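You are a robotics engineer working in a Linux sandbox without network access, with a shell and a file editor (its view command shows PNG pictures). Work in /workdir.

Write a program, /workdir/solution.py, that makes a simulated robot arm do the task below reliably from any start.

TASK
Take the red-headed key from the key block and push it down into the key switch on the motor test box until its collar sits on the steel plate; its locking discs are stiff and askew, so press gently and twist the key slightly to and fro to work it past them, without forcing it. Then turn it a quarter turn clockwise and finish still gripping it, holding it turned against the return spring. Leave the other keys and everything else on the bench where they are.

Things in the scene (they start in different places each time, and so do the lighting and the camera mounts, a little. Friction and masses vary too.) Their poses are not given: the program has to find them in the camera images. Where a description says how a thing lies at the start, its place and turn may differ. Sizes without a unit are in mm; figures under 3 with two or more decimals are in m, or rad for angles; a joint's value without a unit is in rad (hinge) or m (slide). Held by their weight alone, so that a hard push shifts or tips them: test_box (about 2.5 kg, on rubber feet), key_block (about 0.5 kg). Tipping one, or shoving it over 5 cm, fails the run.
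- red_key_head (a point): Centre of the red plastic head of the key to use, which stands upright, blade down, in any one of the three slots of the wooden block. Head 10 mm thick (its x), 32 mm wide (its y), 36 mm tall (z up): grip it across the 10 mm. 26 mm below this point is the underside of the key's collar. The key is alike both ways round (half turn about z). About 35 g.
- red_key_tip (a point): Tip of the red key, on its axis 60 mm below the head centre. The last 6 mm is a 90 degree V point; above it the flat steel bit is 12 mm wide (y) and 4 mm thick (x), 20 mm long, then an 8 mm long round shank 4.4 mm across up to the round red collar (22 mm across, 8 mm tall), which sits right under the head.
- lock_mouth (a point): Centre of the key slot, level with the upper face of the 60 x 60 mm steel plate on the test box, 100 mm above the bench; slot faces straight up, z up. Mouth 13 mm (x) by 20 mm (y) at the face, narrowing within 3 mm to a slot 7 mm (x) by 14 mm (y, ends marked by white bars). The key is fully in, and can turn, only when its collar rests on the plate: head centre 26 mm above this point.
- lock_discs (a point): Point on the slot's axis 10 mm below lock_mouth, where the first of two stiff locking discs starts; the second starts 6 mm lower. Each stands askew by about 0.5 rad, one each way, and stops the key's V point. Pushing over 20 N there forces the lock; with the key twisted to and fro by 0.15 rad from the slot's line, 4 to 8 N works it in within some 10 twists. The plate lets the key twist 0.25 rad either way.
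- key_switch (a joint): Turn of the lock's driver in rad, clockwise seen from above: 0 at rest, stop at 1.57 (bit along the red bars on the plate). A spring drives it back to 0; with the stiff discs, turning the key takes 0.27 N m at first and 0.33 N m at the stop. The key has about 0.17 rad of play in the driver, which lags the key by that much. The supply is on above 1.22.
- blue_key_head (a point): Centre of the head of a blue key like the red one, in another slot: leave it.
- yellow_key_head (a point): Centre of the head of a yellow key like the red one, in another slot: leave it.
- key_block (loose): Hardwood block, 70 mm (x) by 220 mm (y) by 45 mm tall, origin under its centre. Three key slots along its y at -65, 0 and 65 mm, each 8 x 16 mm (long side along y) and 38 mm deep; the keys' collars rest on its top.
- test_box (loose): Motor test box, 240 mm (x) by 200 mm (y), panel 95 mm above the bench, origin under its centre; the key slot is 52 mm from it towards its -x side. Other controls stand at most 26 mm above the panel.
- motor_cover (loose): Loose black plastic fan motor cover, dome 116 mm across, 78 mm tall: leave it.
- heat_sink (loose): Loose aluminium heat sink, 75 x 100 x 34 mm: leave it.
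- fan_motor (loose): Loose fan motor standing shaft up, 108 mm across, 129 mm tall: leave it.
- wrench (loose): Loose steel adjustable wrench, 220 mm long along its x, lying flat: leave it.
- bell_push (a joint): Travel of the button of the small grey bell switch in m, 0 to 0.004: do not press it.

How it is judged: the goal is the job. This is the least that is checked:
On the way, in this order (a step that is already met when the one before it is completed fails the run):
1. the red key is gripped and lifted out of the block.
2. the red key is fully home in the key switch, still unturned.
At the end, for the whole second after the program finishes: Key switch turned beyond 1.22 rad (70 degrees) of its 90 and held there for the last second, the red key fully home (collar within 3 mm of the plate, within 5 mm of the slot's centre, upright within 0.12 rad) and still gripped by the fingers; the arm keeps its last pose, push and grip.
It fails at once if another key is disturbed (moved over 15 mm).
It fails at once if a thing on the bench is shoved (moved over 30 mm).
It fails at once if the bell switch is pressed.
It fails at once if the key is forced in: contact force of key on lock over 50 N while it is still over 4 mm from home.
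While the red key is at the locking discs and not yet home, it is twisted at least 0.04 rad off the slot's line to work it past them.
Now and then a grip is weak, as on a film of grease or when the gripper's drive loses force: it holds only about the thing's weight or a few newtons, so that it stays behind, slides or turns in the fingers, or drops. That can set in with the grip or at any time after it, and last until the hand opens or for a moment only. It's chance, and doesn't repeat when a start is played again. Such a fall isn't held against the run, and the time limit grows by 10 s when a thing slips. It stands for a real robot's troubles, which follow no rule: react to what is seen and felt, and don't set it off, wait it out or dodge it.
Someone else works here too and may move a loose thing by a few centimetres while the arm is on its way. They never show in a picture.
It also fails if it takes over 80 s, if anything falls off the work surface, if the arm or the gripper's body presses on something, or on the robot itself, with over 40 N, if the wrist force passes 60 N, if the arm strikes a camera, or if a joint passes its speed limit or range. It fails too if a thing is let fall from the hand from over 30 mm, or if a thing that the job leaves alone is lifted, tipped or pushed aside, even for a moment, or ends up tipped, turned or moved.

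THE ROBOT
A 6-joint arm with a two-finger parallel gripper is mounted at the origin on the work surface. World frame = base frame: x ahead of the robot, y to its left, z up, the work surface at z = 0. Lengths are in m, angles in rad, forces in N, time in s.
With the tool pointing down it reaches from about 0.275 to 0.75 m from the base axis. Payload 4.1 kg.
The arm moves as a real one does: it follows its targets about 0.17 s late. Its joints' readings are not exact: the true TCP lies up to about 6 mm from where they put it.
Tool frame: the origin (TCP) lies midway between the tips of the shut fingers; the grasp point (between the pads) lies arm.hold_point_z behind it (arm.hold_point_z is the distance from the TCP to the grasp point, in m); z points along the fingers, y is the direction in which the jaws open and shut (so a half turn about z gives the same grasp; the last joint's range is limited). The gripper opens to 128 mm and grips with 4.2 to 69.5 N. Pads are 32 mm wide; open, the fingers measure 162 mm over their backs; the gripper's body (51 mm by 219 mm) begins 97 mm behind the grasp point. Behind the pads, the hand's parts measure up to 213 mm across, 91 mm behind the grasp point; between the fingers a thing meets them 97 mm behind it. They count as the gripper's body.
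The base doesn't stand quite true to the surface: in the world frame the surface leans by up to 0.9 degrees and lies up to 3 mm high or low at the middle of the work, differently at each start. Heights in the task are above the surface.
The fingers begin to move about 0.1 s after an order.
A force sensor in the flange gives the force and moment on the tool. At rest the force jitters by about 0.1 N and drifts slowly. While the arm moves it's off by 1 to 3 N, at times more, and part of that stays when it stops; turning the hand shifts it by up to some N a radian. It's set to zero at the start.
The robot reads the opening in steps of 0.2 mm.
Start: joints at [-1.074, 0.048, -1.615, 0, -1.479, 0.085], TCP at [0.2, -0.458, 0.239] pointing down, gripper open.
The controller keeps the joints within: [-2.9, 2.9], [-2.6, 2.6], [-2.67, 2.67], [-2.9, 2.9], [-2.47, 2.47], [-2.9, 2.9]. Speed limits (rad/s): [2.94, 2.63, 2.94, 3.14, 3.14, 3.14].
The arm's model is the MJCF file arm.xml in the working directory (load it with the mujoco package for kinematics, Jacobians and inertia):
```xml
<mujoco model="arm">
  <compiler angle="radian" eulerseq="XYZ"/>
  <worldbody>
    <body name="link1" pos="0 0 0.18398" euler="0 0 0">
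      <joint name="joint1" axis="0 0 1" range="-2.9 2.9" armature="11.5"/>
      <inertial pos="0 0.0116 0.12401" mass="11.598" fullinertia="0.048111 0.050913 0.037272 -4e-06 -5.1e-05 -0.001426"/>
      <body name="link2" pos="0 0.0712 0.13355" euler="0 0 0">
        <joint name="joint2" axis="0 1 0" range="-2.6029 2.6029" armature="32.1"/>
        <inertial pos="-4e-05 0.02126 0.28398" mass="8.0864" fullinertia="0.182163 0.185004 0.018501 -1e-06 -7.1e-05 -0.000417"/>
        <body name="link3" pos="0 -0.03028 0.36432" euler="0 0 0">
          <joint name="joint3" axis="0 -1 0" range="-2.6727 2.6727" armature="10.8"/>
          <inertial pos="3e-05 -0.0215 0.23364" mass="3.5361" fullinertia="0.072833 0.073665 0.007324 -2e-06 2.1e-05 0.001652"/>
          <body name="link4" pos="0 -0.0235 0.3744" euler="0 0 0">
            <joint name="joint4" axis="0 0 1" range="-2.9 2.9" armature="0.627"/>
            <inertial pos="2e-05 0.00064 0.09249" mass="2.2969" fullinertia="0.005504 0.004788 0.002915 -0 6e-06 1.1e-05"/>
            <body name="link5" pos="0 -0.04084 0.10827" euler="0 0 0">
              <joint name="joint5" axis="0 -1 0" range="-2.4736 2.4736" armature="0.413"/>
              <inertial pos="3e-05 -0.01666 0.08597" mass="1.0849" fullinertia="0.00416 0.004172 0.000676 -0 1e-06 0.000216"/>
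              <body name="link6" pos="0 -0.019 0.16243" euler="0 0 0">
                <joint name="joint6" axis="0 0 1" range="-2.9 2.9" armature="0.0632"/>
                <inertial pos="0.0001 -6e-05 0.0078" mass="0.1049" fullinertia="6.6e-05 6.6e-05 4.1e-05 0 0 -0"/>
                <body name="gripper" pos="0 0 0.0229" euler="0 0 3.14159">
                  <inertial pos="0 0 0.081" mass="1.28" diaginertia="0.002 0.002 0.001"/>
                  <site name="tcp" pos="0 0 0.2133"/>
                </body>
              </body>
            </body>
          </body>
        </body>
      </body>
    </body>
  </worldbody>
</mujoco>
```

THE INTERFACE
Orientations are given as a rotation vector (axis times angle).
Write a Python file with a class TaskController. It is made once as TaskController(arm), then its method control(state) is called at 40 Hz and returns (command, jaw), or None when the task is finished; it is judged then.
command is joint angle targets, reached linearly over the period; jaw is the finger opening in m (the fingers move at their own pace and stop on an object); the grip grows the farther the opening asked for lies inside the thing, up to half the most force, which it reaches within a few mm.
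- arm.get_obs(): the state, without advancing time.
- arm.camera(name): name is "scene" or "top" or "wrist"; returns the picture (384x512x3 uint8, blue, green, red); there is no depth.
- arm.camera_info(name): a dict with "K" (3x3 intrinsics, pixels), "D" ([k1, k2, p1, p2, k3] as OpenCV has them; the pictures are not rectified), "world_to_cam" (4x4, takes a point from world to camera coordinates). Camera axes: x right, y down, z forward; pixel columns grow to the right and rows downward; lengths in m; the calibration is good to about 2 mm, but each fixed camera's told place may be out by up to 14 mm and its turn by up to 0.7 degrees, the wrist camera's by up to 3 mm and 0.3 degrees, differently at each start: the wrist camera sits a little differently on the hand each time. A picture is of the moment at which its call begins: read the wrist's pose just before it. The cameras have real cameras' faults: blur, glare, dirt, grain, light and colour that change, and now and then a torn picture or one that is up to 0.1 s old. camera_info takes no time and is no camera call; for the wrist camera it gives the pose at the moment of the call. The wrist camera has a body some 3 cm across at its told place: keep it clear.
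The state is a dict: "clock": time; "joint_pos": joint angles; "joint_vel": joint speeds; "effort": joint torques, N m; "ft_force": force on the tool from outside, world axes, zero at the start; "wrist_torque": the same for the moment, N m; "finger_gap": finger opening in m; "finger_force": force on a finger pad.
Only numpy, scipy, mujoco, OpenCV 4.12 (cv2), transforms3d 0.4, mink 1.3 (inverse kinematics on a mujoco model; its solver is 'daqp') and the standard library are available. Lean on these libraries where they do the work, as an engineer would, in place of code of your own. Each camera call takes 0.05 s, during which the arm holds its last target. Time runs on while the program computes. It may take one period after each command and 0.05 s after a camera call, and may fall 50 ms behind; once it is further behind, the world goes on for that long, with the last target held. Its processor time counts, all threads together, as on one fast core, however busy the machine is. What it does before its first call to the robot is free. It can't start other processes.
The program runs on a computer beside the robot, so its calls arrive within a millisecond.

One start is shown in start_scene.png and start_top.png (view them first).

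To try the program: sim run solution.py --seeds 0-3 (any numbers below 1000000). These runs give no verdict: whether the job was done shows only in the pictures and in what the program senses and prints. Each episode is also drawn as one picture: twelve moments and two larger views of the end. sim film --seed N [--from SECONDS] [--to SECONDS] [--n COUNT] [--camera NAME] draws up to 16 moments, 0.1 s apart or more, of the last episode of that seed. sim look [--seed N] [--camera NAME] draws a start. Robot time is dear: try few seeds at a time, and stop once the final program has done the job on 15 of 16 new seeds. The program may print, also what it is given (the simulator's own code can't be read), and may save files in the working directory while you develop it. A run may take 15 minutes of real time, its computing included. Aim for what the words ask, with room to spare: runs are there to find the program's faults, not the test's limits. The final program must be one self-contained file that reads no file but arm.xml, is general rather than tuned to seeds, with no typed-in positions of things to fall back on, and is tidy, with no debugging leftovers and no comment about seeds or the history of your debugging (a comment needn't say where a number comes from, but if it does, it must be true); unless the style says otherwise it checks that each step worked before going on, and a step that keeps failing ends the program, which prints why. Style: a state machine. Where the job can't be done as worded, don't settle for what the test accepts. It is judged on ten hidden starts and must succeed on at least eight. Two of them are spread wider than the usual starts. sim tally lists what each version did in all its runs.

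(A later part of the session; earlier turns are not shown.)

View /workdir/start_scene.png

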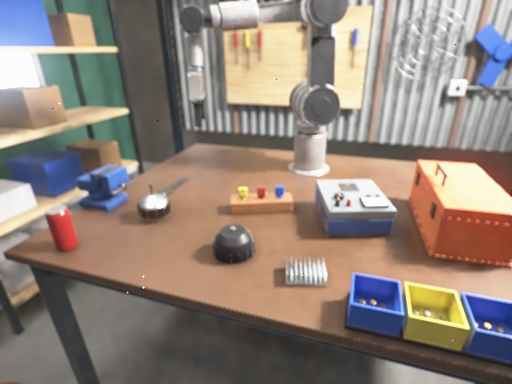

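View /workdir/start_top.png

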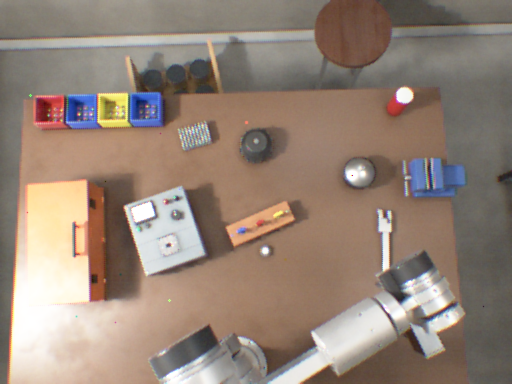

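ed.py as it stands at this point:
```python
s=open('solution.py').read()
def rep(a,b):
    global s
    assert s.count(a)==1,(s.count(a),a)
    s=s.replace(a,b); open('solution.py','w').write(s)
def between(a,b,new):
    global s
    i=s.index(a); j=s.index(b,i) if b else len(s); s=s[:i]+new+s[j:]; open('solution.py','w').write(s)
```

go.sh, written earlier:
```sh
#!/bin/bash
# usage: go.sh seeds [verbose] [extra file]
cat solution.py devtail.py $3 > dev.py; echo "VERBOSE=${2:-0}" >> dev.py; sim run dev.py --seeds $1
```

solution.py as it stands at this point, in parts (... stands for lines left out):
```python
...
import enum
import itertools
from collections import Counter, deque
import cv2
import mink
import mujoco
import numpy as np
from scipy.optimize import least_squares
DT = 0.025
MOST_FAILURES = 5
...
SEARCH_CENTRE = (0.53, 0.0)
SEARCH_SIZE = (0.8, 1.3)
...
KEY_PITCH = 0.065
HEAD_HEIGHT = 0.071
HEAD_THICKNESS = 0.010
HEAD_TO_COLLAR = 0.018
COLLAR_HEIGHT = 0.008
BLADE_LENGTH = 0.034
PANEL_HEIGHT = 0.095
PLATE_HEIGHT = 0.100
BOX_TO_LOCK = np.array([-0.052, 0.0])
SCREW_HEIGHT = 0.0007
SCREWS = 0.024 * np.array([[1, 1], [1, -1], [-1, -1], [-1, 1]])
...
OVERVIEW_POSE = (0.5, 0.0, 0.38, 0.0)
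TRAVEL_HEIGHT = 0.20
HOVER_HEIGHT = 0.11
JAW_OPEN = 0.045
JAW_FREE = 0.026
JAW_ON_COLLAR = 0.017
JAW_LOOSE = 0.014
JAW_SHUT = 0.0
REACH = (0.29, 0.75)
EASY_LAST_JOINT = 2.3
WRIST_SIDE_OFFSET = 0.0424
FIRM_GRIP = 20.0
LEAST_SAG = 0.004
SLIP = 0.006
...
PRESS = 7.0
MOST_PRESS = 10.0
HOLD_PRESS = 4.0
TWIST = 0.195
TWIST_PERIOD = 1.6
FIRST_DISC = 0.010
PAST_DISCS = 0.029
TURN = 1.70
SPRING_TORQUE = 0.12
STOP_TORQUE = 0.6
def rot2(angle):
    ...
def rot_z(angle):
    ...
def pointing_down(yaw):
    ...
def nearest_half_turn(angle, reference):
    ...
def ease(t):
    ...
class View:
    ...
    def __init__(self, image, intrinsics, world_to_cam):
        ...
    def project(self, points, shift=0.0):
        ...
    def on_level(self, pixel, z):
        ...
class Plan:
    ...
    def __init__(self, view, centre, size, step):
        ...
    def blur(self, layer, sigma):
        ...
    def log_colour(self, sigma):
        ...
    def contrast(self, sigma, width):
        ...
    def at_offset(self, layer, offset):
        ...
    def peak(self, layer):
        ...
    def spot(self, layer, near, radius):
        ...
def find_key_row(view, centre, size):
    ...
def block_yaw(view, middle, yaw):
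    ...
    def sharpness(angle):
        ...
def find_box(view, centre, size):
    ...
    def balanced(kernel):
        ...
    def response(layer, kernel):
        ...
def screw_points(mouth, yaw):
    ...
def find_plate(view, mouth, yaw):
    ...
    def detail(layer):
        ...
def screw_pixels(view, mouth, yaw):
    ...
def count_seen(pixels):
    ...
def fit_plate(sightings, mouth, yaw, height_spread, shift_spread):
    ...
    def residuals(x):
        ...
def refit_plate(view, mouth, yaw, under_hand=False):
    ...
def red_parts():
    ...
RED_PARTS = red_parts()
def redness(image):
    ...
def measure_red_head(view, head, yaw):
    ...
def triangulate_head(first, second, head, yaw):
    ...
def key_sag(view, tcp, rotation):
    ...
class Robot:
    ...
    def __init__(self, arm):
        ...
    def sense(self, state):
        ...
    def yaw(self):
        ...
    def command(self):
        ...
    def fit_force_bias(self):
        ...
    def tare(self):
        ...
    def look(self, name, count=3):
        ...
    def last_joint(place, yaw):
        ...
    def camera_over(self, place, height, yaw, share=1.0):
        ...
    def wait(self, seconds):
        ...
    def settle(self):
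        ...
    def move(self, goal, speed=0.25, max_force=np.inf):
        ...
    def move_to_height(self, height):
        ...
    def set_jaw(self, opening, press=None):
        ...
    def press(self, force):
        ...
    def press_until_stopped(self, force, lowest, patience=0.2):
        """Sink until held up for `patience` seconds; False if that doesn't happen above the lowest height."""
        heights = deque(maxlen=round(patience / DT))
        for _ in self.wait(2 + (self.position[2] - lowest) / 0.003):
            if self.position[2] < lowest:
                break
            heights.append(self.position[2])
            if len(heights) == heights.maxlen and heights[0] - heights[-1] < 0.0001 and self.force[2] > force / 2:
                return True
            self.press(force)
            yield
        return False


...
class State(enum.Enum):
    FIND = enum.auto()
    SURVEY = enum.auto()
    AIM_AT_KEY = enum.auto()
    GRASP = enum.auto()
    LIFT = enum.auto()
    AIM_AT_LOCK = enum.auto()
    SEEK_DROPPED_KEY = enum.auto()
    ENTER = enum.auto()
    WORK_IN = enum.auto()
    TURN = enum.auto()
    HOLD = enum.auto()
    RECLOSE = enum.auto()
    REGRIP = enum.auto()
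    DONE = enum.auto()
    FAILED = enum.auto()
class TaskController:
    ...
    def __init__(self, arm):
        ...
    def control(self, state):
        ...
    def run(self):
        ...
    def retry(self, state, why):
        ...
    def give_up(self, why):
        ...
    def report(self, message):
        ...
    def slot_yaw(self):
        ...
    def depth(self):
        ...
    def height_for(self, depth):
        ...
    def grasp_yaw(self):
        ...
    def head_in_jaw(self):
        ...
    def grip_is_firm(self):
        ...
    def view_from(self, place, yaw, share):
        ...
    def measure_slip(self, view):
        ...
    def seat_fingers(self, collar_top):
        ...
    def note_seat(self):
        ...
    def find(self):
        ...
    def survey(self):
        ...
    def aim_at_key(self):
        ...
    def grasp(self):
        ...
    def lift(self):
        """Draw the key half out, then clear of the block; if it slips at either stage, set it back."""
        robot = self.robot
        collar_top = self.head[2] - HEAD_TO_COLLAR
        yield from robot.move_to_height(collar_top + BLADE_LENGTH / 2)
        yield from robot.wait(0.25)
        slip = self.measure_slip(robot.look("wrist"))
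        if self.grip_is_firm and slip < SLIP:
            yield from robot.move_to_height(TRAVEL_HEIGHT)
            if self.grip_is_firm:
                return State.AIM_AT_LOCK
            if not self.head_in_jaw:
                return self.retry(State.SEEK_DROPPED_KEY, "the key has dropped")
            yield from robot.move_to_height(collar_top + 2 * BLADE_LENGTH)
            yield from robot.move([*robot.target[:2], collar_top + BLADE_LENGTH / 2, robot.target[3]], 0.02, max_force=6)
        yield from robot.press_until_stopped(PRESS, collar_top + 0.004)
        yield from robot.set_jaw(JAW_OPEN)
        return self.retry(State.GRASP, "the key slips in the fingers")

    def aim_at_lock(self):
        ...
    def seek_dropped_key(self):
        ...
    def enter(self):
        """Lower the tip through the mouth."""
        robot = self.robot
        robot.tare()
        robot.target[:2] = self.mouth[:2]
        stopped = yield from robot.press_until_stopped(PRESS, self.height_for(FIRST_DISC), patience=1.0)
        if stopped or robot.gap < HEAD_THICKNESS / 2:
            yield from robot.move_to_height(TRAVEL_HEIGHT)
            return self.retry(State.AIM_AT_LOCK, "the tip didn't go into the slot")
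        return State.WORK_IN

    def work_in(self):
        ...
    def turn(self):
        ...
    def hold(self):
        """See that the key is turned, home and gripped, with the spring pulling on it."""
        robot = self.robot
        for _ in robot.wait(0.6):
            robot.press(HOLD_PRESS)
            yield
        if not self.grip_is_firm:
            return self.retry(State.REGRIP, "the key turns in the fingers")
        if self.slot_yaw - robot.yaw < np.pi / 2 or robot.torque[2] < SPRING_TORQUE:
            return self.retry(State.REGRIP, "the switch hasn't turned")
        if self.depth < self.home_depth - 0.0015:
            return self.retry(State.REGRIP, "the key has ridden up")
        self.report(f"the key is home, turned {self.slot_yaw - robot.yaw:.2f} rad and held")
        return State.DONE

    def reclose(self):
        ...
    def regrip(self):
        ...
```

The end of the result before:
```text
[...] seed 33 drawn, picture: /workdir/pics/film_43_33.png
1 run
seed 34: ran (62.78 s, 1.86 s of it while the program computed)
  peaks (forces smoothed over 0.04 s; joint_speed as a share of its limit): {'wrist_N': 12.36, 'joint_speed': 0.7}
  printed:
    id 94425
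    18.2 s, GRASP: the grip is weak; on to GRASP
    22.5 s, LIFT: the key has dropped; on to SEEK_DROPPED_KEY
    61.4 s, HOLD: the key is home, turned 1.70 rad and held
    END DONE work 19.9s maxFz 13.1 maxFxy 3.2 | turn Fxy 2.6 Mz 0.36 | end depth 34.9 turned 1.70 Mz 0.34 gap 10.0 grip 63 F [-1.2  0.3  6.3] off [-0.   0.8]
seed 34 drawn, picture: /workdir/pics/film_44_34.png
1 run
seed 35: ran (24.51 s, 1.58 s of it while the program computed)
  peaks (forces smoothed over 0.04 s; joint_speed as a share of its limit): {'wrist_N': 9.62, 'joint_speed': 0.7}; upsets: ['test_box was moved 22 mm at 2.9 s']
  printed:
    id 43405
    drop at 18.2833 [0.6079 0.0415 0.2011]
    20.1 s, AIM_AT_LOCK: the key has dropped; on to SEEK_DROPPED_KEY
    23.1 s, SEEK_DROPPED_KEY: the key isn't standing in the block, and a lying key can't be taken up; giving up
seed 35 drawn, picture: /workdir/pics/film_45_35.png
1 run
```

```bash
cd /workdir; python3 - <<'E'
from ed import *
rep('''        yield from robot.move_to_height(collar_top + BLADE_LENGTH / 2)
''','''        half_out = [*robot.target[:2], collar_top + BLADE_LENGTH / 2, robot.target[3]]
        yield from robot.move(half_out)
''')
rep("robot.move([*robot.target[:2], collar_top + BLADE_LENGTH / 2, robot.target[3]], 0.02, max_force=6)","robot.move(half_out, 0.02, max_force=6)")
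rep('''        stopped = yield from robot.press_until_stopped(PRESS, self.height_for(FIRST_DISC), patience=1.0)
        if stopped or''','''        yield from robot.press_until_stopped(PRESS, self.height_for(FIRST_DISC), patience=1.0)
        if self.depth < FIRST_DISC or''')
rep("self.wait(2 + (self.position","self.wait(3 + (self.position")
rep('''f"the key is home, turned {self.slot_yaw - robot.yaw:.2f} rad and held")''','''f"the key is {1000 * self.depth:.0f} mm in, turned {self.slot_yaw - robot.yaw:.2f} rad "
                    f"and held against {robot.torque[2]:.2f} N m")''')
E
awk 'length>120{print FILENAME": "FNR}' solution.py; for c in $(grep -oE '^[A-Z_]+ =' solution.py | tr -d ' ='); do [ $(grep -cw $c solution.py) -lt 2 ] && echo unused $c; done; sed -n 1,310p solution.py
```

```bash
cd /workdir; sim run solution.py --seeds 1000-1015 | grep -v printed
```

```text
"""Take the red key from its block, work it into the key switch, turn it and hold it."""
import enum
import itertools
from collections import Counter, deque

import cv2
import mink
import mujoco
import numpy as np
from scipy.optimize import least_squares

DT = 0.025
MOST_FAILURES = 5

# The part of the bench that is searched (m).
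SEARCH_CENTRE = (0.53, 0.0)
SEARCH_SIZE = (0.8, 1.3)

# Things (m). The key's frame has its origin at the head's centre and z up.
KEY_PITCH = 0.065
HEAD_HEIGHT = 0.071
HEAD_THICKNESS = 0.010
HEAD_TO_COLLAR = 0.018
COLLAR_HEIGHT = 0.008
BLADE_LENGTH = 0.034
PANEL_HEIGHT = 0.095
PLATE_HEIGHT = 0.100
BOX_TO_LOCK = np.array([-0.052, 0.0])
SCREW_HEIGHT = 0.0007
SCREWS = 0.024 * np.array([[1, 1], [1, -1], [-1, -1], [-1, 1]])

# Hand (m, rad, N).
OVERVIEW_POSE = (0.5, 0.0, 0.38, 0.0)
TRAVEL_HEIGHT = 0.20
HOVER_HEIGHT = 0.11
JAW_OPEN = 0.045
JAW_FREE = 0.026
JAW_ON_COLLAR = 0.017
JAW_LOOSE = 0.014
JAW_SHUT = 0.0
REACH = (0.29, 0.75)
EASY_LAST_JOINT = 2.3
WRIST_SIDE_OFFSET = 0.0424
FIRM_GRIP = 20.0
LEAST_SAG = 0.004
SLIP = 0.006

# Working the lock (N, N m, rad, s, m).
PRESS = 7.0
MOST_PRESS = 10.0
HOLD_PRESS = 4.0
TWIST = 0.195
TWIST_PERIOD = 1.6
FIRST_DISC = 0.010
PAST_DISCS = 0.029
TURN = 1.70
SPRING_TORQUE = 0.12
STOP_TORQUE = 0.6


# ---------------------------------------------------------------- geometry

def rot2(angle):
    c, s = np.cos(angle), np.sin(angle)
    return np.array([[c, -s], [s, c]])


def rot_z(angle):
    rotation = np.eye(3)
    rotation[:2, :2] = rot2(angle)
    return rotation


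def pointing_down(yaw):
    """Tool orientation with z down and x at the given yaw."""
    return rot_z(yaw) @ np.diag([1.0, -1.0, -1.0])


def nearest_half_turn(angle, reference):
    return reference + (angle - reference + np.pi / 2) % np.pi - np.pi / 2


def ease(t):
    return t ** 3 * (10 - 15 * t + 6 * t * t)


# ------------------------------------------------------------------ vision

class View:
    """A rectified picture and the camera that took it."""

    def __init__(self, image, intrinsics, world_to_cam):
        self.image = image
        self.K = intrinsics
        self.R = world_to_cam[:3, :3]
        self.t = world_to_cam[:3, 3]

    def project(self, points, shift=0.0):
        p = (points @ self.R.T + self.t + shift) @ self.K.T
        return p[..., :2] / p[..., 2:]

    def on_level(self, pixel, z):
        """The point at height z that is seen at the pixel."""
        eye = -self.R.T @ self.t
        ray = self.R.T @ np.linalg.solve(self.K, [*pixel, 1.0])
        return eye + ray * (z - eye[2]) / ray[2]


class Plan:
    """A view redrawn on a level plane, its rows along x and its columns along y."""

    def __init__(self, view, centre, size, step):
        shape = np.round(np.array(size) / step).astype(int) | 1
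        self.step = step
        self.corner = np.array(centre[:2]) - step * (shape - 1) / 2
        cell_to_world = np.array([[0, step, self.corner[0]], [step, 0, self.corner[1]], [0, 0, centre[2]]])
        warp = view.K @ (view.R @ cell_to_world + np.outer(view.t, [0, 0, 1]))
        self.image = cv2.warpPerspective(view.image, warp, (int(shape[1]), int(shape[0])),
                                         flags=cv2.INTER_LINEAR | cv2.WARP_INVERSE_MAP,
                                         borderMode=cv2.BORDER_REPLICATE)

    def blur(self, layer, sigma):
        return cv2.GaussianBlur(layer, (0, 0), sigma / self.step)

    def log_colour(self, sigma):
        return np.log(self.blur(self.image, sigma) + 15)

    def contrast(self, sigma, width):
        """Log colour relative to the surroundings."""
        around = cv2.medianBlur(self.image.astype(np.uint8), int(width / self.step) | 1)
        return self.log_colour(sigma) - np.log(around.astype(np.float32) + 15)

    def at_offset(self, layer, offset):
        """For each cell, the layer's value at the given offset from it."""
        dx, dy = np.array(offset) / self.step
        return cv2.warpAffine(layer, np.float32([[1, 0, -dy], [0, 1, -dx]]), layer.shape[::-1])

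    def peak(self, layer):
        _, value, _, cell = cv2.minMaxLoc(layer)
        return value, self.corner + self.step * np.array(cell[::-1])

    def spot(self, layer, near, radius):
        """Height and centre of the bump in the layer near a place."""
        n = int(radius / self.step)
        row, column = (near - self.corner) / self.step
        patch = cv2.getRectSubPix(layer, (2 * n + 1, 2 * n + 1), (float(column), float(row)))
        m = cv2.moments(np.maximum(patch - 0.5 * patch.max(), 1e-9))
        return patch.max(), near + self.step * (np.array([m["m01"], m["m10"]]) / m["m00"] - n)


def find_key_row(view, centre, size):
    """Search for a red, a yellow and a blue head in a row: (red head, block's middle, its yaw) or None."""
    plan = Plan(view, (*centre, HEAD_HEIGHT), size, 0.003)
    b, g, r = cv2.split(plan.contrast(0.004, 0.05))
    colours = [np.minimum(r - g, 2 * (r - b) + 0.2),
               np.minimum(g - b, 3 * (g - r) + 0.15),
               b - r - np.maximum(r, 0)]
    colours = np.maximum(colours, 0)
    warmth = plan.log_colour(0.004) @ np.float32([-1, 0, 1])
    bare_wood = list(itertools.product((-0.018, 0.018), KEY_PITCH * np.array([-1.4, -0.5, 0.5, 1.4])))
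    best, found = 0.1, None
    for yaw in np.arange(-np.pi / 2, np.pi / 2, 0.06):
        pitch = rot2(yaw) @ [0, KEY_PITCH]
        heads = [c - np.maximum(plan.at_offset(c, pitch / 2), plan.at_offset(c, -pitch / 2)) for c in colours]
        heads = [cv2.dilate(np.sqrt(np.clip(h, 0, 0.5)), np.ones((3, 3))) for h in heads]
        slots = [[plan.at_offset(h, k * pitch) for k in (-1, 0, 1)] for h in heads]
        wood = np.array([plan.at_offset(warmth, rot2(yaw) @ p) for p in bare_wood])
        penalty = wood.std(axis=0) + np.maximum(-wood.mean(axis=0), 0)
        for red, yellow, blue in itertools.permutations(range(3)):
            fit = np.cbrt(slots[0][red] * slots[1][yellow] * slots[2][blue]) - penalty
            score, middle = plan.peak(plan.blur(fit, 0.0025))
            if score > best:
                best, found = score, (np.r_[middle + (red - 1) * pitch, HEAD_HEIGHT], middle, yaw)
    if found is None:
        return None
    head, middle, yaw = found
    return head, middle, block_yaw(view, middle, yaw)


def block_yaw(view, middle, yaw):
    """Refine the block's yaw: at the right one, its long edges and its grain line up."""
    plan = Plan(view, (*middle, HEAD_HEIGHT - HEAD_TO_COLLAR - COLLAR_HEIGHT), (0.26, 0.26), 0.001)
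    colour = plan.log_colour(0.0008)
    c = len(colour) // 2

    def sharpness(angle):
        turned = cv2.warpAffine(colour, cv2.getRotationMatrix2D((c, c), -np.degrees(angle), 1), colour.shape[:2])
        slope = np.diff(turned[c - 46:c + 47, c - 105:c + 106].mean(axis=1), axis=0)
        return np.sum(slope[:24] ** 2) + np.sum(slope[-24:] ** 2)

    return max(yaw + np.arange(-0.12, 0.121, 0.01), key=sharpness)


def find_box(view, centre, size):
    """Search for the grey panel with its controls: (lock mouth, box's yaw) or None."""
    plan = Plan(view, (*centre, PANEL_HEIGHT), size, 0.005)
    b, g, r = cv2.split(plan.log_colour(0.004))
    greyness = np.minimum(b - r, 0.15)
    x, y = np.mgrid[-34:35, -34:35] * plan.step

    def balanced(kernel):
        plus, minus = np.maximum(kernel, 0), np.maximum(-kernel, 0)
        return np.float32(plus / plus.sum() - minus / minus.sum())

    def response(layer, kernel):
        return np.maximum(cv2.filter2D(layer, -1, kernel), 0)

    best, found = 0.08, None
    for yaw in np.arange(-np.pi / 2, np.pi / 2, 0.06):
        u, v = np.tensordot(rot2(-yaw), [x, y], 1)
        outside = np.maximum(abs(u) - 0.12, abs(v) - 0.10)
        outline = balanced(-np.tanh(outside / 0.004) * np.exp(-(outside / 0.015) ** 2))
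        panel = response(greyness, outline) * response(g, outline)
        from_knob = np.hypot(u - 0.032, v + 0.055)
        knob = balanced((from_knob < 0.032) - 2.0 * (from_knob < 0.017))
        from_dial = np.maximum(abs(u - 0.079) - 0.023, abs(v - 0.047) - 0.033)
        meter = balanced(2.0 * (from_dial < 0) - (from_dial < 0.008))
        for flip in (1, -1):
            controls = response(g, knob[::flip, ::flip].copy()) * response(g, meter[::flip, ::flip].copy())
            score, middle = plan.peak((panel * controls) ** 0.25)
            if score > best:
                best, found = score, (np.r_[middle + flip * rot2(yaw) @ BOX_TO_LOCK, PLATE_HEIGHT], yaw)
    return found


def screw_points(mouth, yaw):
    return mouth + np.c_[SCREWS @ rot2(yaw).T, np.full(len(SCREWS), SCREW_HEIGHT)]


def find_plate(view, mouth, yaw):
    """Search near a guess for the plate's screws, bars and slot: (mouth, yaw) or None."""
    plan = Plan(view, mouth, (0.24, 0.24), 0.001)

    def detail(layer):
        return plan.blur(layer, 0.0008) - plan.blur(layer, 0.003)

    picture = np.tanh(detail(plan.log_colour(0.0005)[..., 1]) / 0.08)
    x, y = np.mgrid[-37:38, -37:38] * plan.step
    best, found = 0.37, None
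    for angle in yaw + np.arange(-0.6, 0.61, 0.03):
        u, v = np.abs(np.tensordot(rot2(-angle), [x, y], 1))
        screws = np.hypot(u - SCREWS[0, 0], v - SCREWS[0, 1]) < 0.003
        slot = (u < 0.006) & (v < 0.0095)
        red_bars = (abs(u - 0.021) < 0.005) & (v < 0.001)
        white_bars = (abs(v - 0.021) < 0.005) & (u < 0.001)
        template = detail(np.float32(0.4 * white_bars - 0.6 * red_bars - 0.6 * slot - screws))[9:-9, 9:-9]
        match = cv2.matchTemplate(picture, template, cv2.TM_CCOEFF_NORMED)
        score, centre = plan.peak(np.pad(match, len(template) // 2))
        if score > best:
            best, found = score, (np.r_[centre, mouth[2]], angle)
    return found


def screw_pixels(view, mouth, yaw):
    """Pixels of the screws that show close to their expected places, NaN for the others."""
    plan = Plan(view, mouth, (0.1, 0.1), 0.0005)
    grey = plan.log_colour(0.001).mean(axis=2)
    ring = np.sort([plan.at_offset(grey, rot2(a) @ [0.0048, 0]) for a in np.arange(8) * np.pi / 4], axis=0)
    spots = np.maximum(ring[:4].mean(axis=0) - grey, 0)
    pixels = np.full((len(SCREWS), 2), np.nan)
    for i, expected in enumerate(screw_points(mouth, yaw)[:, :2]):
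        darkness, centre = plan.spot(spots, expected, 0.006)
        if darkness > 0.05 and np.linalg.norm(centre - expected) < 0.004:
            pixels[i] = view.project(np.r_[centre, mouth[2]])
    return pixels


def count_seen(pixels):
    return int(np.isfinite(pixels[:, 0]).sum())


def fit_plate(sightings, mouth, yaw, height_spread, shift_spread):
    """Fit the plate's pose and the camera's sideways mounting error to (view, screw pixels) pairs.

    Returns (mouth, yaw, camera shift), or None if the sightings disagree.
    """
    pixel_noise = 0.2

    def residuals(x):
        points = screw_points(x[:3], x[3])
        errors = np.ravel([view.project(points, np.r_[x[4:], 0]) - pixels for view, pixels in sightings])
        return np.r_[np.nan_to_num(errors) / pixel_noise, (x[2] - mouth[2]) / height_spread, x[4:] / shift_spread]

    fit = least_squares(residuals, np.r_[mouth, yaw, 0, 0], x_scale="jac")
    if np.abs(fit.fun).max() > 5:
        return None
    return fit.x[:3], fit.x[3], np.r_[fit.x[4:], 0]


def refit_plate(view, mouth, yaw, under_hand=False):
    """Refine the plate's place at a known height from one view: (mouth, yaw) or None."""
    pixels = screw_pixels(view, mouth, yaw)
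    if under_hand:  # The fingers hide the two screws that lie lowest in the picture.
        pixels[np.argsort(view.project(screw_points(mouth, yaw))[:, 1])[2:]] = np.nan
    if count_seen(pixels) < (2 if under_hand else 3):
        return None
    fit = fit_plate([(view, pixels)], mouth, yaw, 1e-4, 1e-5)
    return fit and fit[:2]


def red_parts():
    """Points on the hulls of the key's head, whose edges are rounded, and of its collar."""
    corners = np.array(list(itertools.product((-1, 1), repeat=3)))
    core = np.array([0.005, 0.016, 0.018]) - 0.002
    head = np.vstack([corners * (core + 0.002 * axis) for axis in np.eye(3)])
    collar = np.array([(*(rot2(a) @ [0.011, 0]), -HEAD_TO_COLLAR - z)
                       for a in np.arange(24) * np.pi / 12 for z in (0, COLLAR_HEIGHT)])
    return head, collar
```

```text
seed 1000: ran (45.38 s, 1.77 s of it while the program computed)
  peaks (forces smoothed over 0.04 s; joint_speed as a share of its limit): {'wrist_N': 11.95, 'joint_speed': 0.7}; upsets: ['test_box was moved 30 mm at 3.9 s']
    44.1 s, HOLD: the key is 37 mm in, turned 1.70 rad and held against 0.30 N m
seed 1001: ran (42.82 s, 1.79 s of it while the program computed)
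  peaks (forces smoothed over 0.04 s; joint_speed as a share of its limit): {'wrist_N': 12.4, 'joint_speed': 0.7}; upsets: ['test_box was moved 31 mm at 20.4 s']
    21.1 s, AIM_AT_LOCK: the lock isn't where it was; on to AIM_AT_LOCK
    41.5 s, HOLD: the key is 34 mm in, turned 1.70 rad and held against 0.34 N m
seed 1002: ran (59.64 s, 1.79 s of it while the program computed)
  peaks (forces smoothed over 0.04 s; joint_speed as a share of its limit): {'wrist_N': 11.64, 'joint_speed': 0.69}
    42.4 s, WORK_IN: the key has shifted in the fingers; on to REGRIP
    48.4 s, TURN: the key turns in the fingers; on to REGRIP
    58.3 s, HOLD: the key is 38 mm in, turned 1.70 rad and held against 0.33 N m
seed 1003: ran (48.09 s, 1.87 s of it while the program computed)
  peaks (forces smoothed over 0.04 s; joint_speed as a share of its limit): {'wrist_N': 11.41, 'joint_speed': 0.69}; upsets: ['test_box was moved 34 mm at 4.3 s']
    17.5 s, GRASP: the grip is weak; on to GRASP
    46.8 s, HOLD: the key is 34 mm in, turned 1.70 rad and held against 0.34 N m
seed 1004: ran (52.0 s, 1.62 s of it while the program computed)
  peaks (forces smoothed over 0.04 s; joint_speed as a share of its limit): {'wrist_N': 12.21, 'joint_speed': 0.7}; upsets: ['test_box was moved 32 mm at 5.2 s']
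    7.2 s, SURVEY: the two views of the plate disagree; on to SURVEY
    20.0 s, GRASP: the grip is weak; on to GRASP
    50.7 s, HOLD: the key is 38 mm in, turned 1.70 rad and held against 0.34 N m
seed 1005: ran (50.45 s, 1.77 s of it while the program computed)
  peaks (forces smoothed over 0.04 s; joint_speed as a share of its limit): {'wrist_N': 11.96, 'joint_speed': 0.69}
    49.1 s, HOLD: the key is 38 mm in, turned 1.70 rad and held against 0.36 N m
seed 1006: ran (47.7 s, 1.65 s of it while the program computed)
  peaks (forces smoothed over 0.04 s; joint_speed as a share of its limit): {'wrist_N': 9.8, 'joint_speed': 0.72}; upsets: ['test_box was moved 27 mm at 6.1 s']
    7.3 s, SURVEY: the two views of the plate disagree; on to SURVEY
    46.4 s, HOLD: the key is 35 mm in, turned 1.70 rad and held against 0.35 N m
seed 1007: ran (46.38 s, 1.75 s of it while the program computed)
  peaks (forces smoothed over 0.04 s; joint_speed as a share of its limit): {'wrist_N': 10.8, 'joint_speed': 0.7}; upsets: ['test_box was moved 19 mm at 4.1 s']
    45.1 s, HOLD: the key is 36 mm in, turned 1.70 rad and held against 0.35 N m
seed 1008: ran (53.26 s, 1.71 s of it while the program computed)
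  peaks (forces smoothed over 0.04 s; joint_speed as a share of its limit): {'wrist_N': 10.9, 'joint_speed': 0.69}; upsets: ['test_box was moved 19 mm at 2.9 s']
    42.1 s, WORK_IN: the key has shifted in the fingers; on to REGRIP
    52.0 s, HOLD: the key is 37 mm in, turned 1.70 rad and held against 0.32 N m
seed 1009: ran (41.81 s, 1.68 s of it while the program computed)
  peaks (forces smoothed over 0.04 s; joint_speed as a share of its limit): {'wrist_N': 13.73, 'joint_speed': 0.69}; upsets: ['test_box was moved 32 mm at 4.0 s']
    40.5 s, HOLD: the key is 34 mm in, turned 1.70 rad and held against 0.35 N m
seed 1010: ran (52.57 s, 1.57 s of it while the program computed)
  peaks (forces smoothed over 0.04 s; joint_speed as a share of its limit): {'wrist_N': 12.14, 'joint_speed': 0.7}
    38.1 s, WORK_IN: the key has shifted in the fingers; on to REGRIP
    42.0 s, REGRIP: no firm grip on the key's head; on to REGRIP
    51.3 s, HOLD: the key is 33 mm in, turned 1.70 rad and held against 0.33 N m
seed 1011: ran (47.97 s, 1.89 s of it while the program computed)
  peaks (forces smoothed over 0.04 s; joint_speed as a share of its limit): {'wrist_N': 10.62, 'joint_speed': 0.7}; upsets: ['test_box was moved 32 mm at 5.4 s']
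    6.9 s, SURVEY: the two views of the plate disagree; on to SURVEY
    46.7 s, HOLD: the key is 35 mm in, turned 1.70 rad and held against 0.34 N m
seed 1012: ran (46.87 s, 1.57 s of it while the program computed)
  peaks (forces smoothed over 0.04 s; joint_speed as a share of its limit): {'wrist_N': 13.3, 'joint_speed': 0.69}
    45.6 s, HOLD: the key is 35 mm in, turned 1.70 rad and held against 0.32 N m
seed 1013: ran (47.48 s, 1.65 s of it while the program computed)
  peaks (forces smoothed over 0.04 s; joint_speed as a share of its limit): {'wrist_N': 11.05, 'joint_speed': 0.7}; upsets: ['test_box was moved 30 mm at 6.3 s']
    7.4 s, SURVEY: the two views of the plate disagree; on to SURVEY
    46.2 s, HOLD: the key is 36 mm in, turned 1.70 rad and held against 0.34 N m
seed 1014: ran (44.37 s, 1.67 s of it while the program computed)
  peaks (forces smoothed over 0.04 s; joint_speed as a share of its limit): {'wrist_N': 10.83, 'joint_speed': 0.69}
    43.1 s, HOLD: the key is 37 mm in, turned 1.70 rad and held against 0.31 N m
seed 1015: ran (52.58 s, 1.58 s of it while the program computed)
  peaks (forces smoothed over 0.04 s; joint_speed as a share of its limit): {'wrist_N': 14.3, 'joint_speed': 0.7}; upsets: ['test_box was moved 29 mm at 6.1 s']
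    7.4 s, SURVEY: the two views of the plate disagree; on to SURVEY
    21.8 s, GRASP: the grip is weak; on to GRASP
    51.3 s, HOLD: the key is 36 mm in, turned 1.70 rad and held against 0.35 N m
seed 1000 drawn, picture: /workdir/pics/film_61_1000.png
seed 1001 drawn, picture: /workdir/pics/film_61_1001.png
seed 1002 drawn, picture: /workdir/pics/film_61_1002.png
seed 1003 drawn, picture: /workdir/pics/film_61_1003.png
seed 1004 drawn, picture: /workdir/pics/film_61_1004.png
seed 1005 drawn, picture: /workdir/pics/film_61_1005.png
seed 1006 drawn, picture: /workdir/pics/film_61_1006.png
seed 1007 drawn, picture: /workdir/pics/film_61_1007.png
seed 1008 drawn, picture: /workdir/pics/film_61_1008.png
seed 1009 drawn, picture: /workdir/pics/film_61_1009.png
seed 1010 drawn, picture: /workdir/pics/film_61_1010.png
seed 1011 drawn, picture: /workdir/pics/film_61_1011.png
seed 1012 drawn, picture: /workdir/pics/film_61_1012.png
seed 1013 drawn, picture: /workdir/pics/film_61_1013.png
seed 1014 drawn, picture: /workdir/pics/film_61_1014.png
seed 1015 drawn, picture: /workdir/pics/film_61_1015.png
16 run
```

```bash
cd /workdir; python3 -c "
import cv2,numpy as np
ims=[cv2.resize(cv2.imread(f'pics/film_61_{i}.png')[675+200:675+320,230:350],(360,360),interpolation=cv2.INTER_CUBIC) for i in range(1000,1016)]
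cv2.imwrite('m.png',np.vstack([np.hstack(ims[k:k+4]) for k in range(0,16,4)]))"; sim tally | tail -22 | cut -c1-230
```

View /workdir/m.png

View /workdir/pics/film_61_1002.png

```text
versions 1-7: 20 runs
version 8, dev.py: 1 runs, on seeds 14; peak wrist force 12 N, highest fall 0 mm, largest shift of a thing to be left alone 1 mm
version 9, dev.py: 4 runs, on seeds 15-18; peak wrist force 11 N, highest fall 140 mm, largest shift of a thing to be left alone 2 mm
version 10, dev.py: 1 runs, on seeds 19; peak wrist force 12 N, highest fall 0 mm, largest shift of a thing to be left alone 2 mm
version 11, dev.py: 1 runs, on seeds 14; peak wrist force 11 N, highest fall 0 mm, largest shift of a thing to be left alone 1 mm
version 12, dev.py: 1 runs, on seeds 19; peak wrist force 12 N, highest fall 0 mm, largest shift of a thing to be left alone 2 mm
version 13, dev.py: 1 runs, on seeds 20; peak wrist force 12 N, highest fall 0 mm, largest shift of a thing to be left alone 4 mm
version 14, dev.py: 1 runs, on seeds 20; peak wrist force 11 N, highest fall 0 mm, largest shift of a thing to be left alone 4 mm
version 15, dev.py: 12 runs, on seeds 21-32; peak wrist force 14 N, highest fall 0 mm, largest shift of a thing to be left alone 3 mm
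version 16, dev.py: 1 runs, on seeds 33; peak wrist force 15 N, highest fall 0 mm, largest shift of a thing to be left alone 3 mm
version 17, dev.py: 1 runs, on seeds 34; peak wrist force 12 N, highest fall 6 mm, largest shift of a thing to be left alone 2 mm
version 18, dev.py: 1 runs, on seeds 35; peak wrist force 10 N, highest fall 113 mm, largest shift of a thing to be left alone 3 mm
version 19, solution.py as it stands: 16 runs, on seeds 1000-1015; peak wrist force 14 N, highest fall 0 mm, largest shift of a thing to be left alone 3 mm
```

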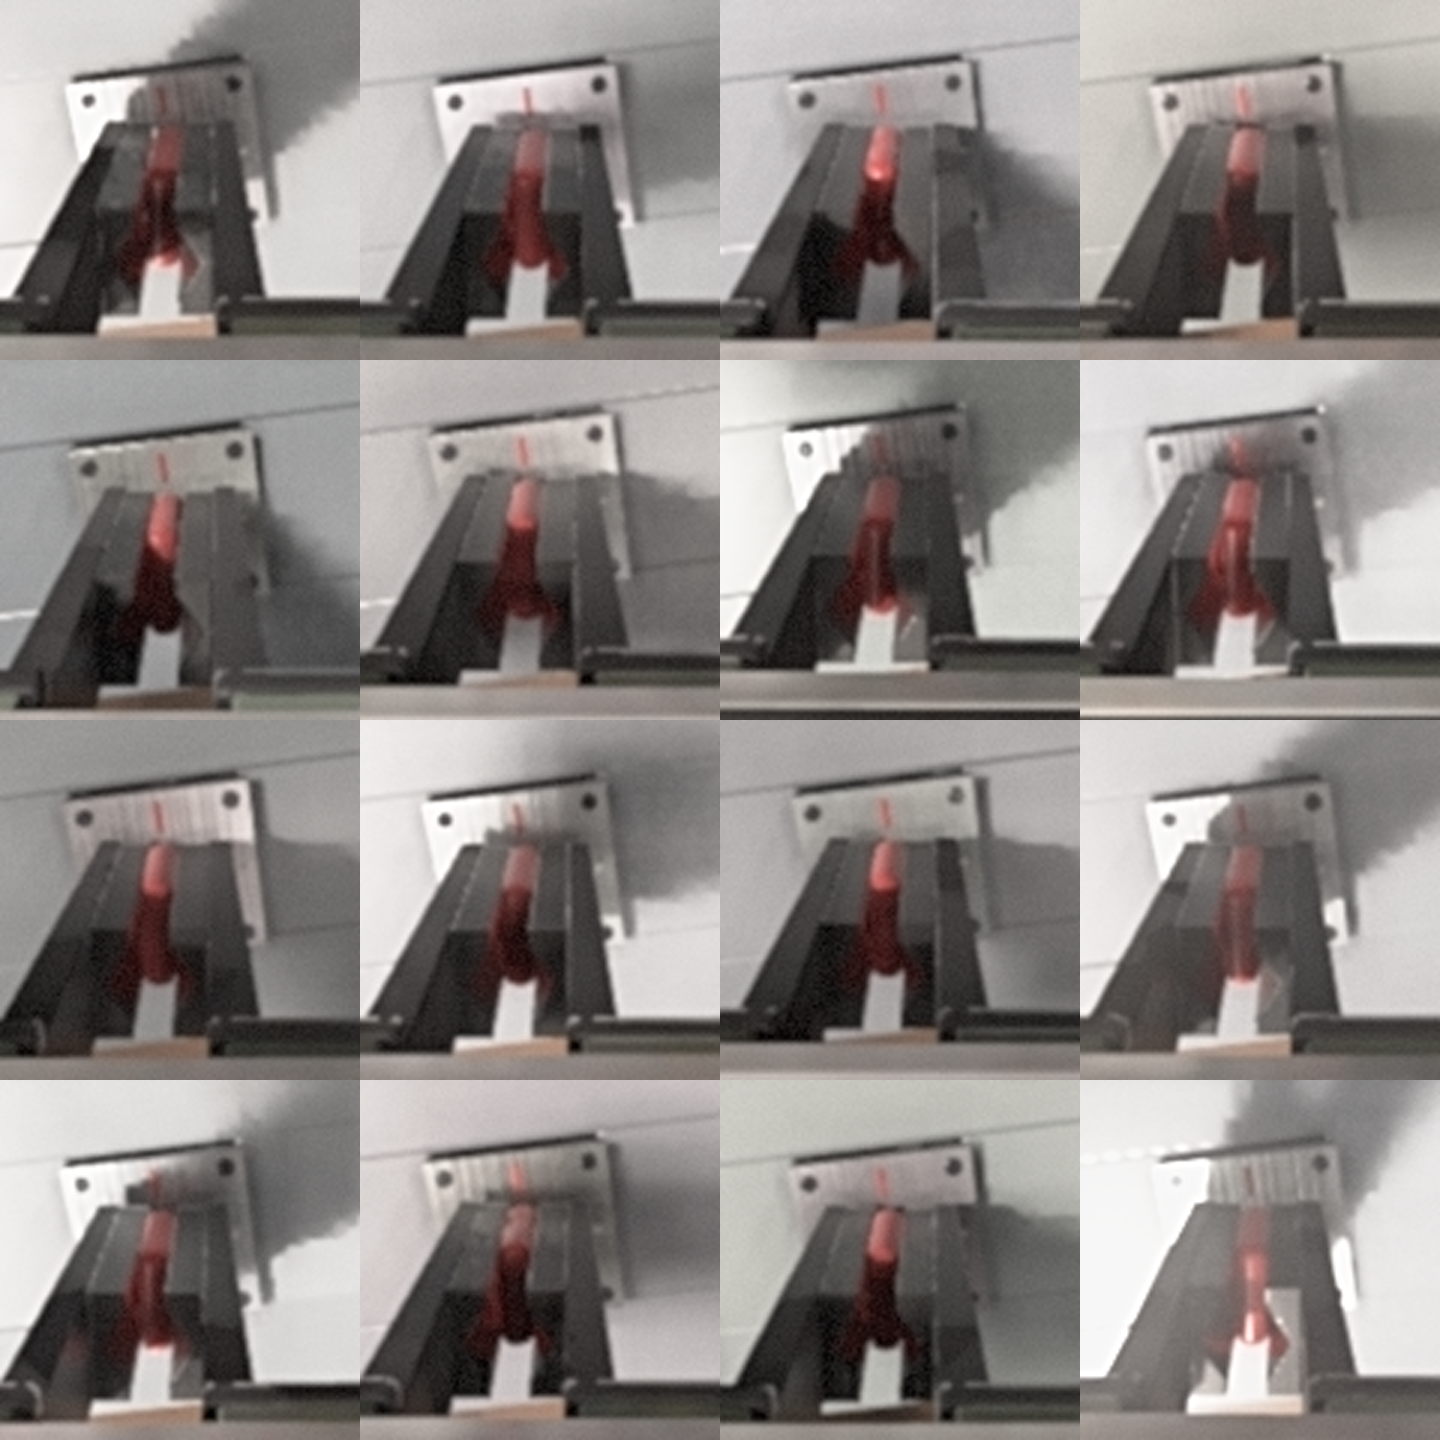

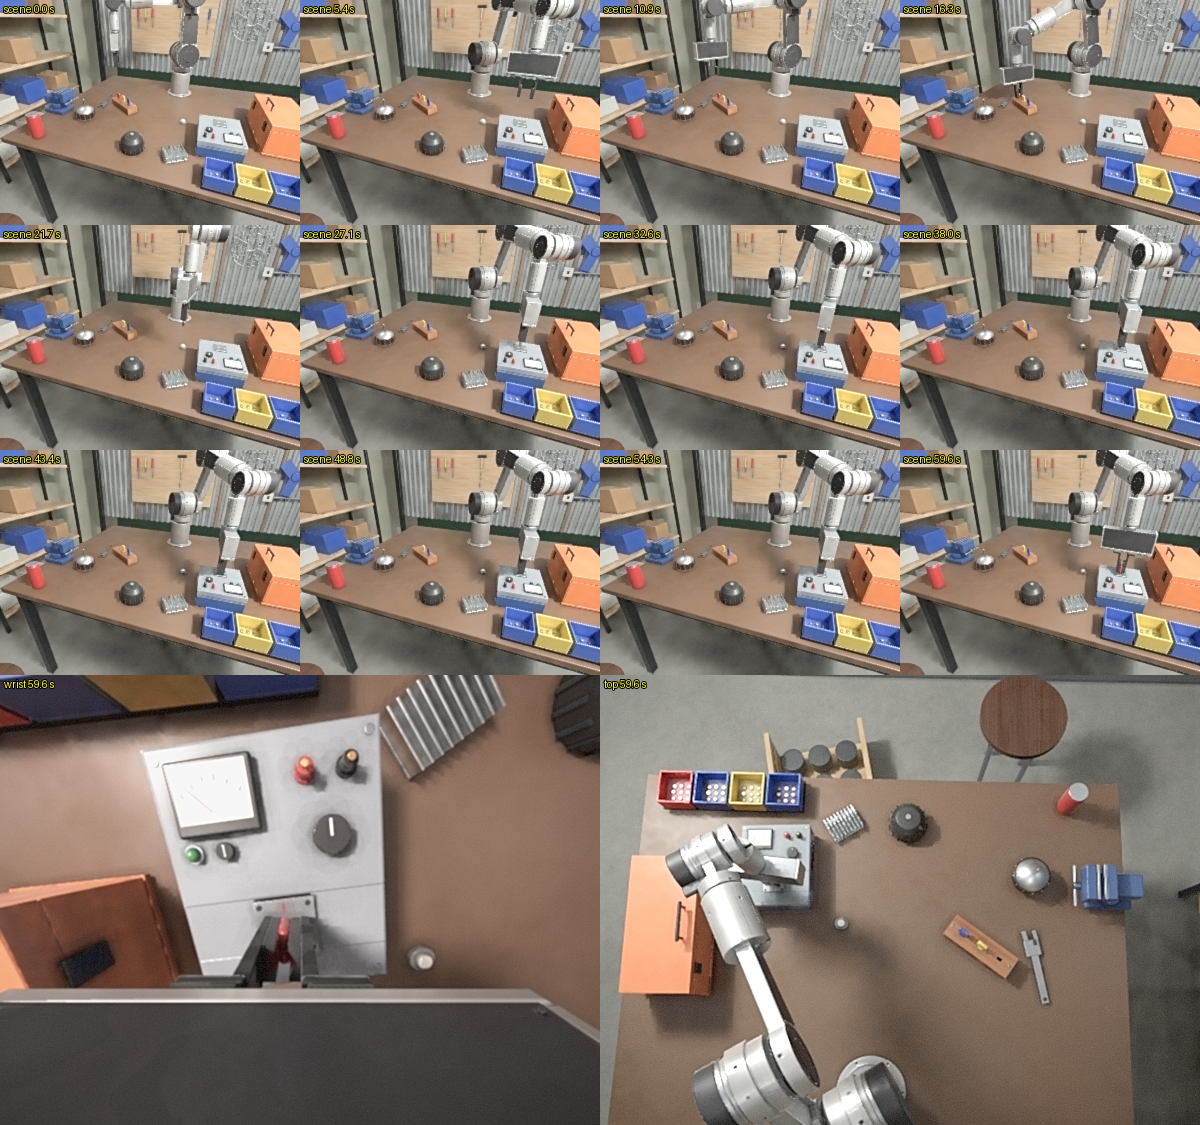

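```bash
cd /workdir; p=$(sim film --seed 20 --from 0 --to 43 --n 4 --camera scene | awk '{print $2}'); q=$(sim film --seed 20 --from 0 --to 43 --n 4 --camera top | awk '{print $2}'); python3 - $p $q <<'E'
import sys,pickle
from solution import *
out=[]
for f in sys.argv[1:]:
    im=cv2.imread(f); print(im.shape); out.append(im)
cv2.imwrite('m.png',np.vstack(out))
for i in ('96773','14320','43405','73461','67732','81636'):
    V,L=pickle.load(open(f'data/r_{i}.pkl','rb'))
    k=[j for j,v in enumerate(V) if v['state']=='GRASP'][0]; a,b=V[k-1],[v for v in V[k:] if v['state']=='LIFT'][0]
    c=V[k]['pos']+.04*b['rot'][:,0]-[0,0,.008]
    # lateral position of the block's edges before the grasp and after the lift began
    pr=[]
    for v in (a,b):
        w=View(np.float32(v['img']),v['K'],np.c_[v['R'],v['tt']]); y=np.arange(-.05,.05,.0002)
        px=np.float32([w.project(c+x*b['rot'][:,0]+np.outer(y,b['rot'][:,1])) for x in np.arange(-.012,0,.001)])
        g=np.gradient(cv2.remap(w.image[...,2],px,None,1).mean(0)); pr.append((y[np.argmax(g[:150])]+y[350+np.argmin(g[350:])])/2)
    print(i,'block moved sideways %.1f mm'%((pr[1]-pr[0])*1e3),'max side force %.1f N'%max(np.hypot(*l['F'][:2]) for l in L if l['state']=='GRASP' and l['jaw']<.02))
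E
```

View /workdir/m.png

```text
(900, 1200, 3)
(900, 1200, 3)
96773 block moved sideways -1.4 mm max side force 1.2 N
14320 block moved sideways 0.8 mm max side force 1.2 N
43405 block moved sideways -0.6 mm max side force 1.1 N
73461 block moved sideways -0.7 mm max side force 1.7 N
67732 block moved sideways -1.0 mm max side force 1.4 N
81636 block moved sideways 0.0 mm max side force 2.4 N
```

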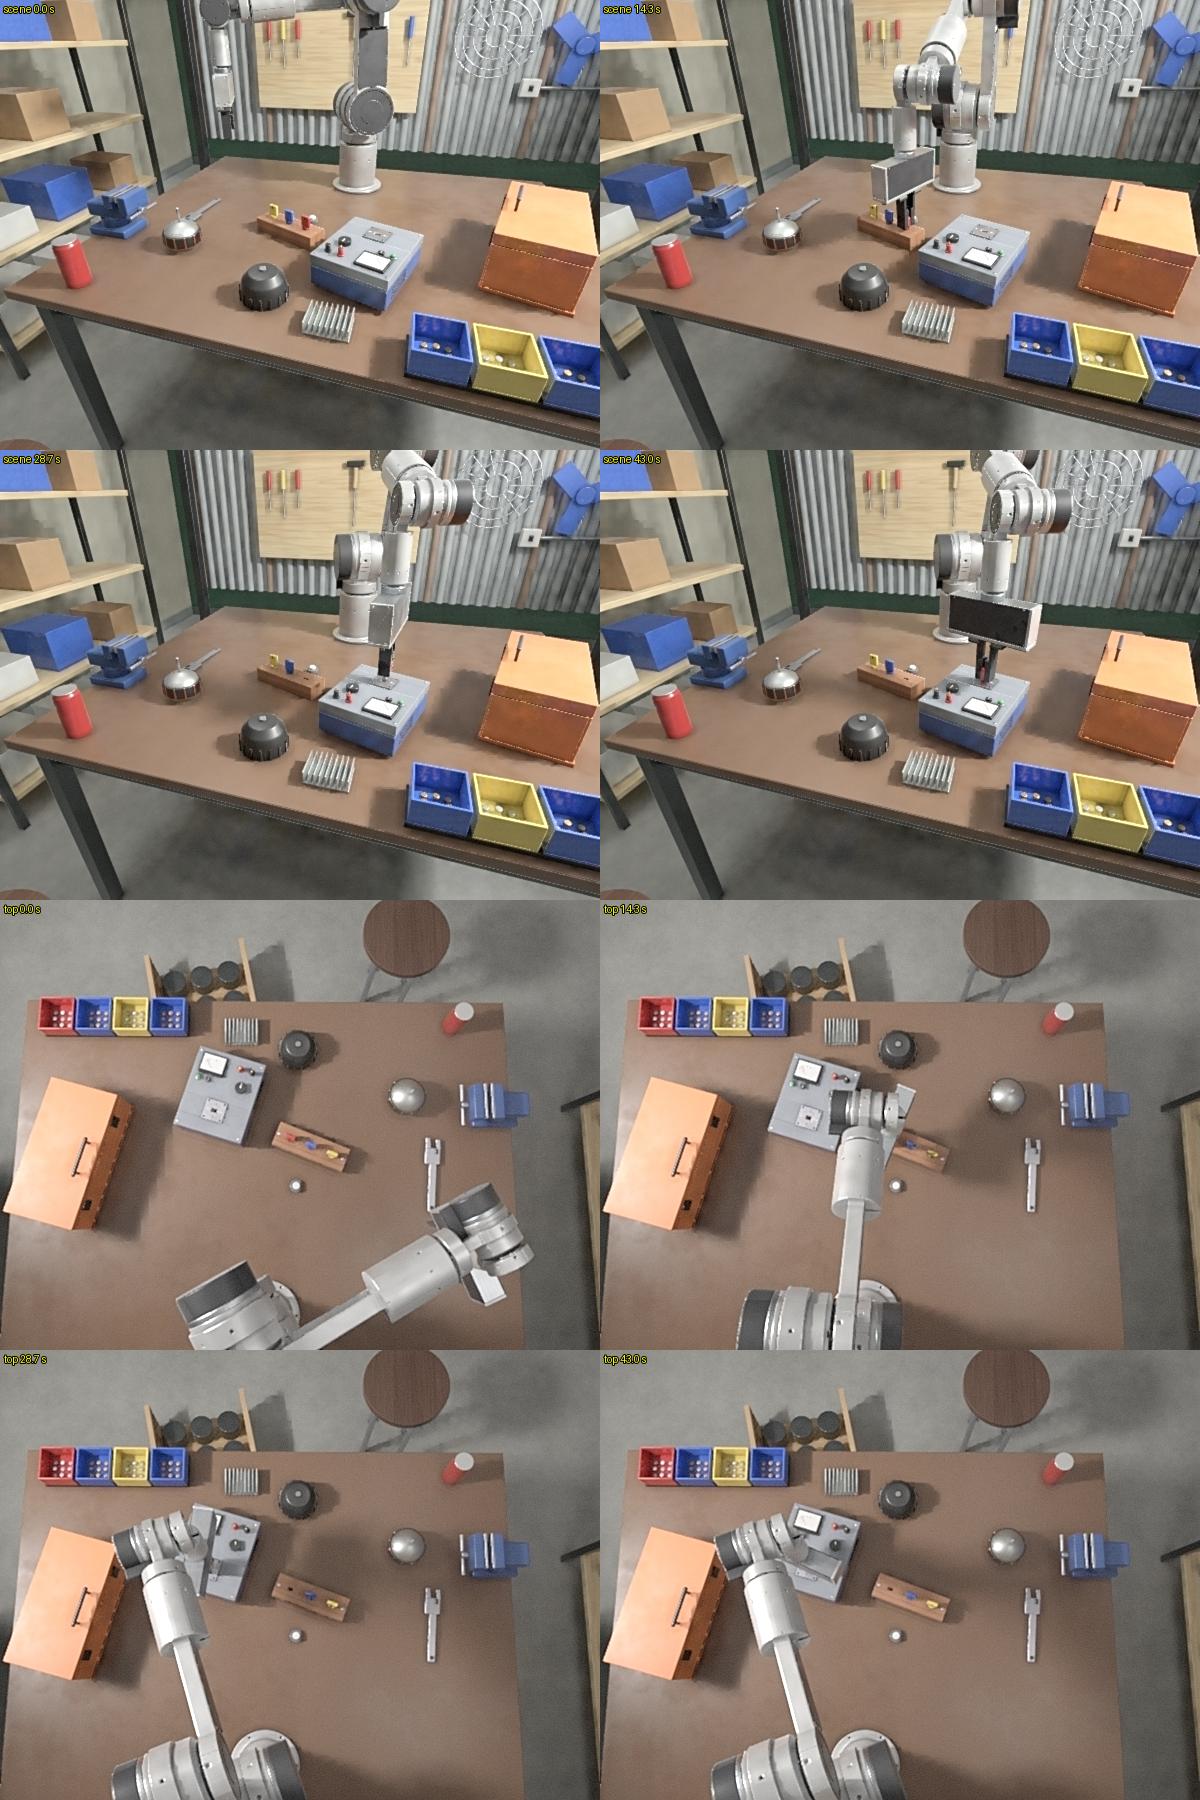

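```bash
cd /workdir; rm -rf data tops __pycache__ probe.py vis0.py an.py ed.py dev.py devtail.py go.sh lg.py pl.py st.py t_top.py t_sag.py t_m.py x1.py xa.py xb.py xd.py xe.py xf.py xg.py m.png m2.png; ls; sim tally | tail -1
```

```text
arm.xml
pics
solution.py
start_scene.png
start_top.png
version 19, solution.py as it stands: 16 runs, on seeds 1000-1015; peak wrist force 14 N, highest fall 0 mm, largest shift of a thing to be left alone 3 mm
```

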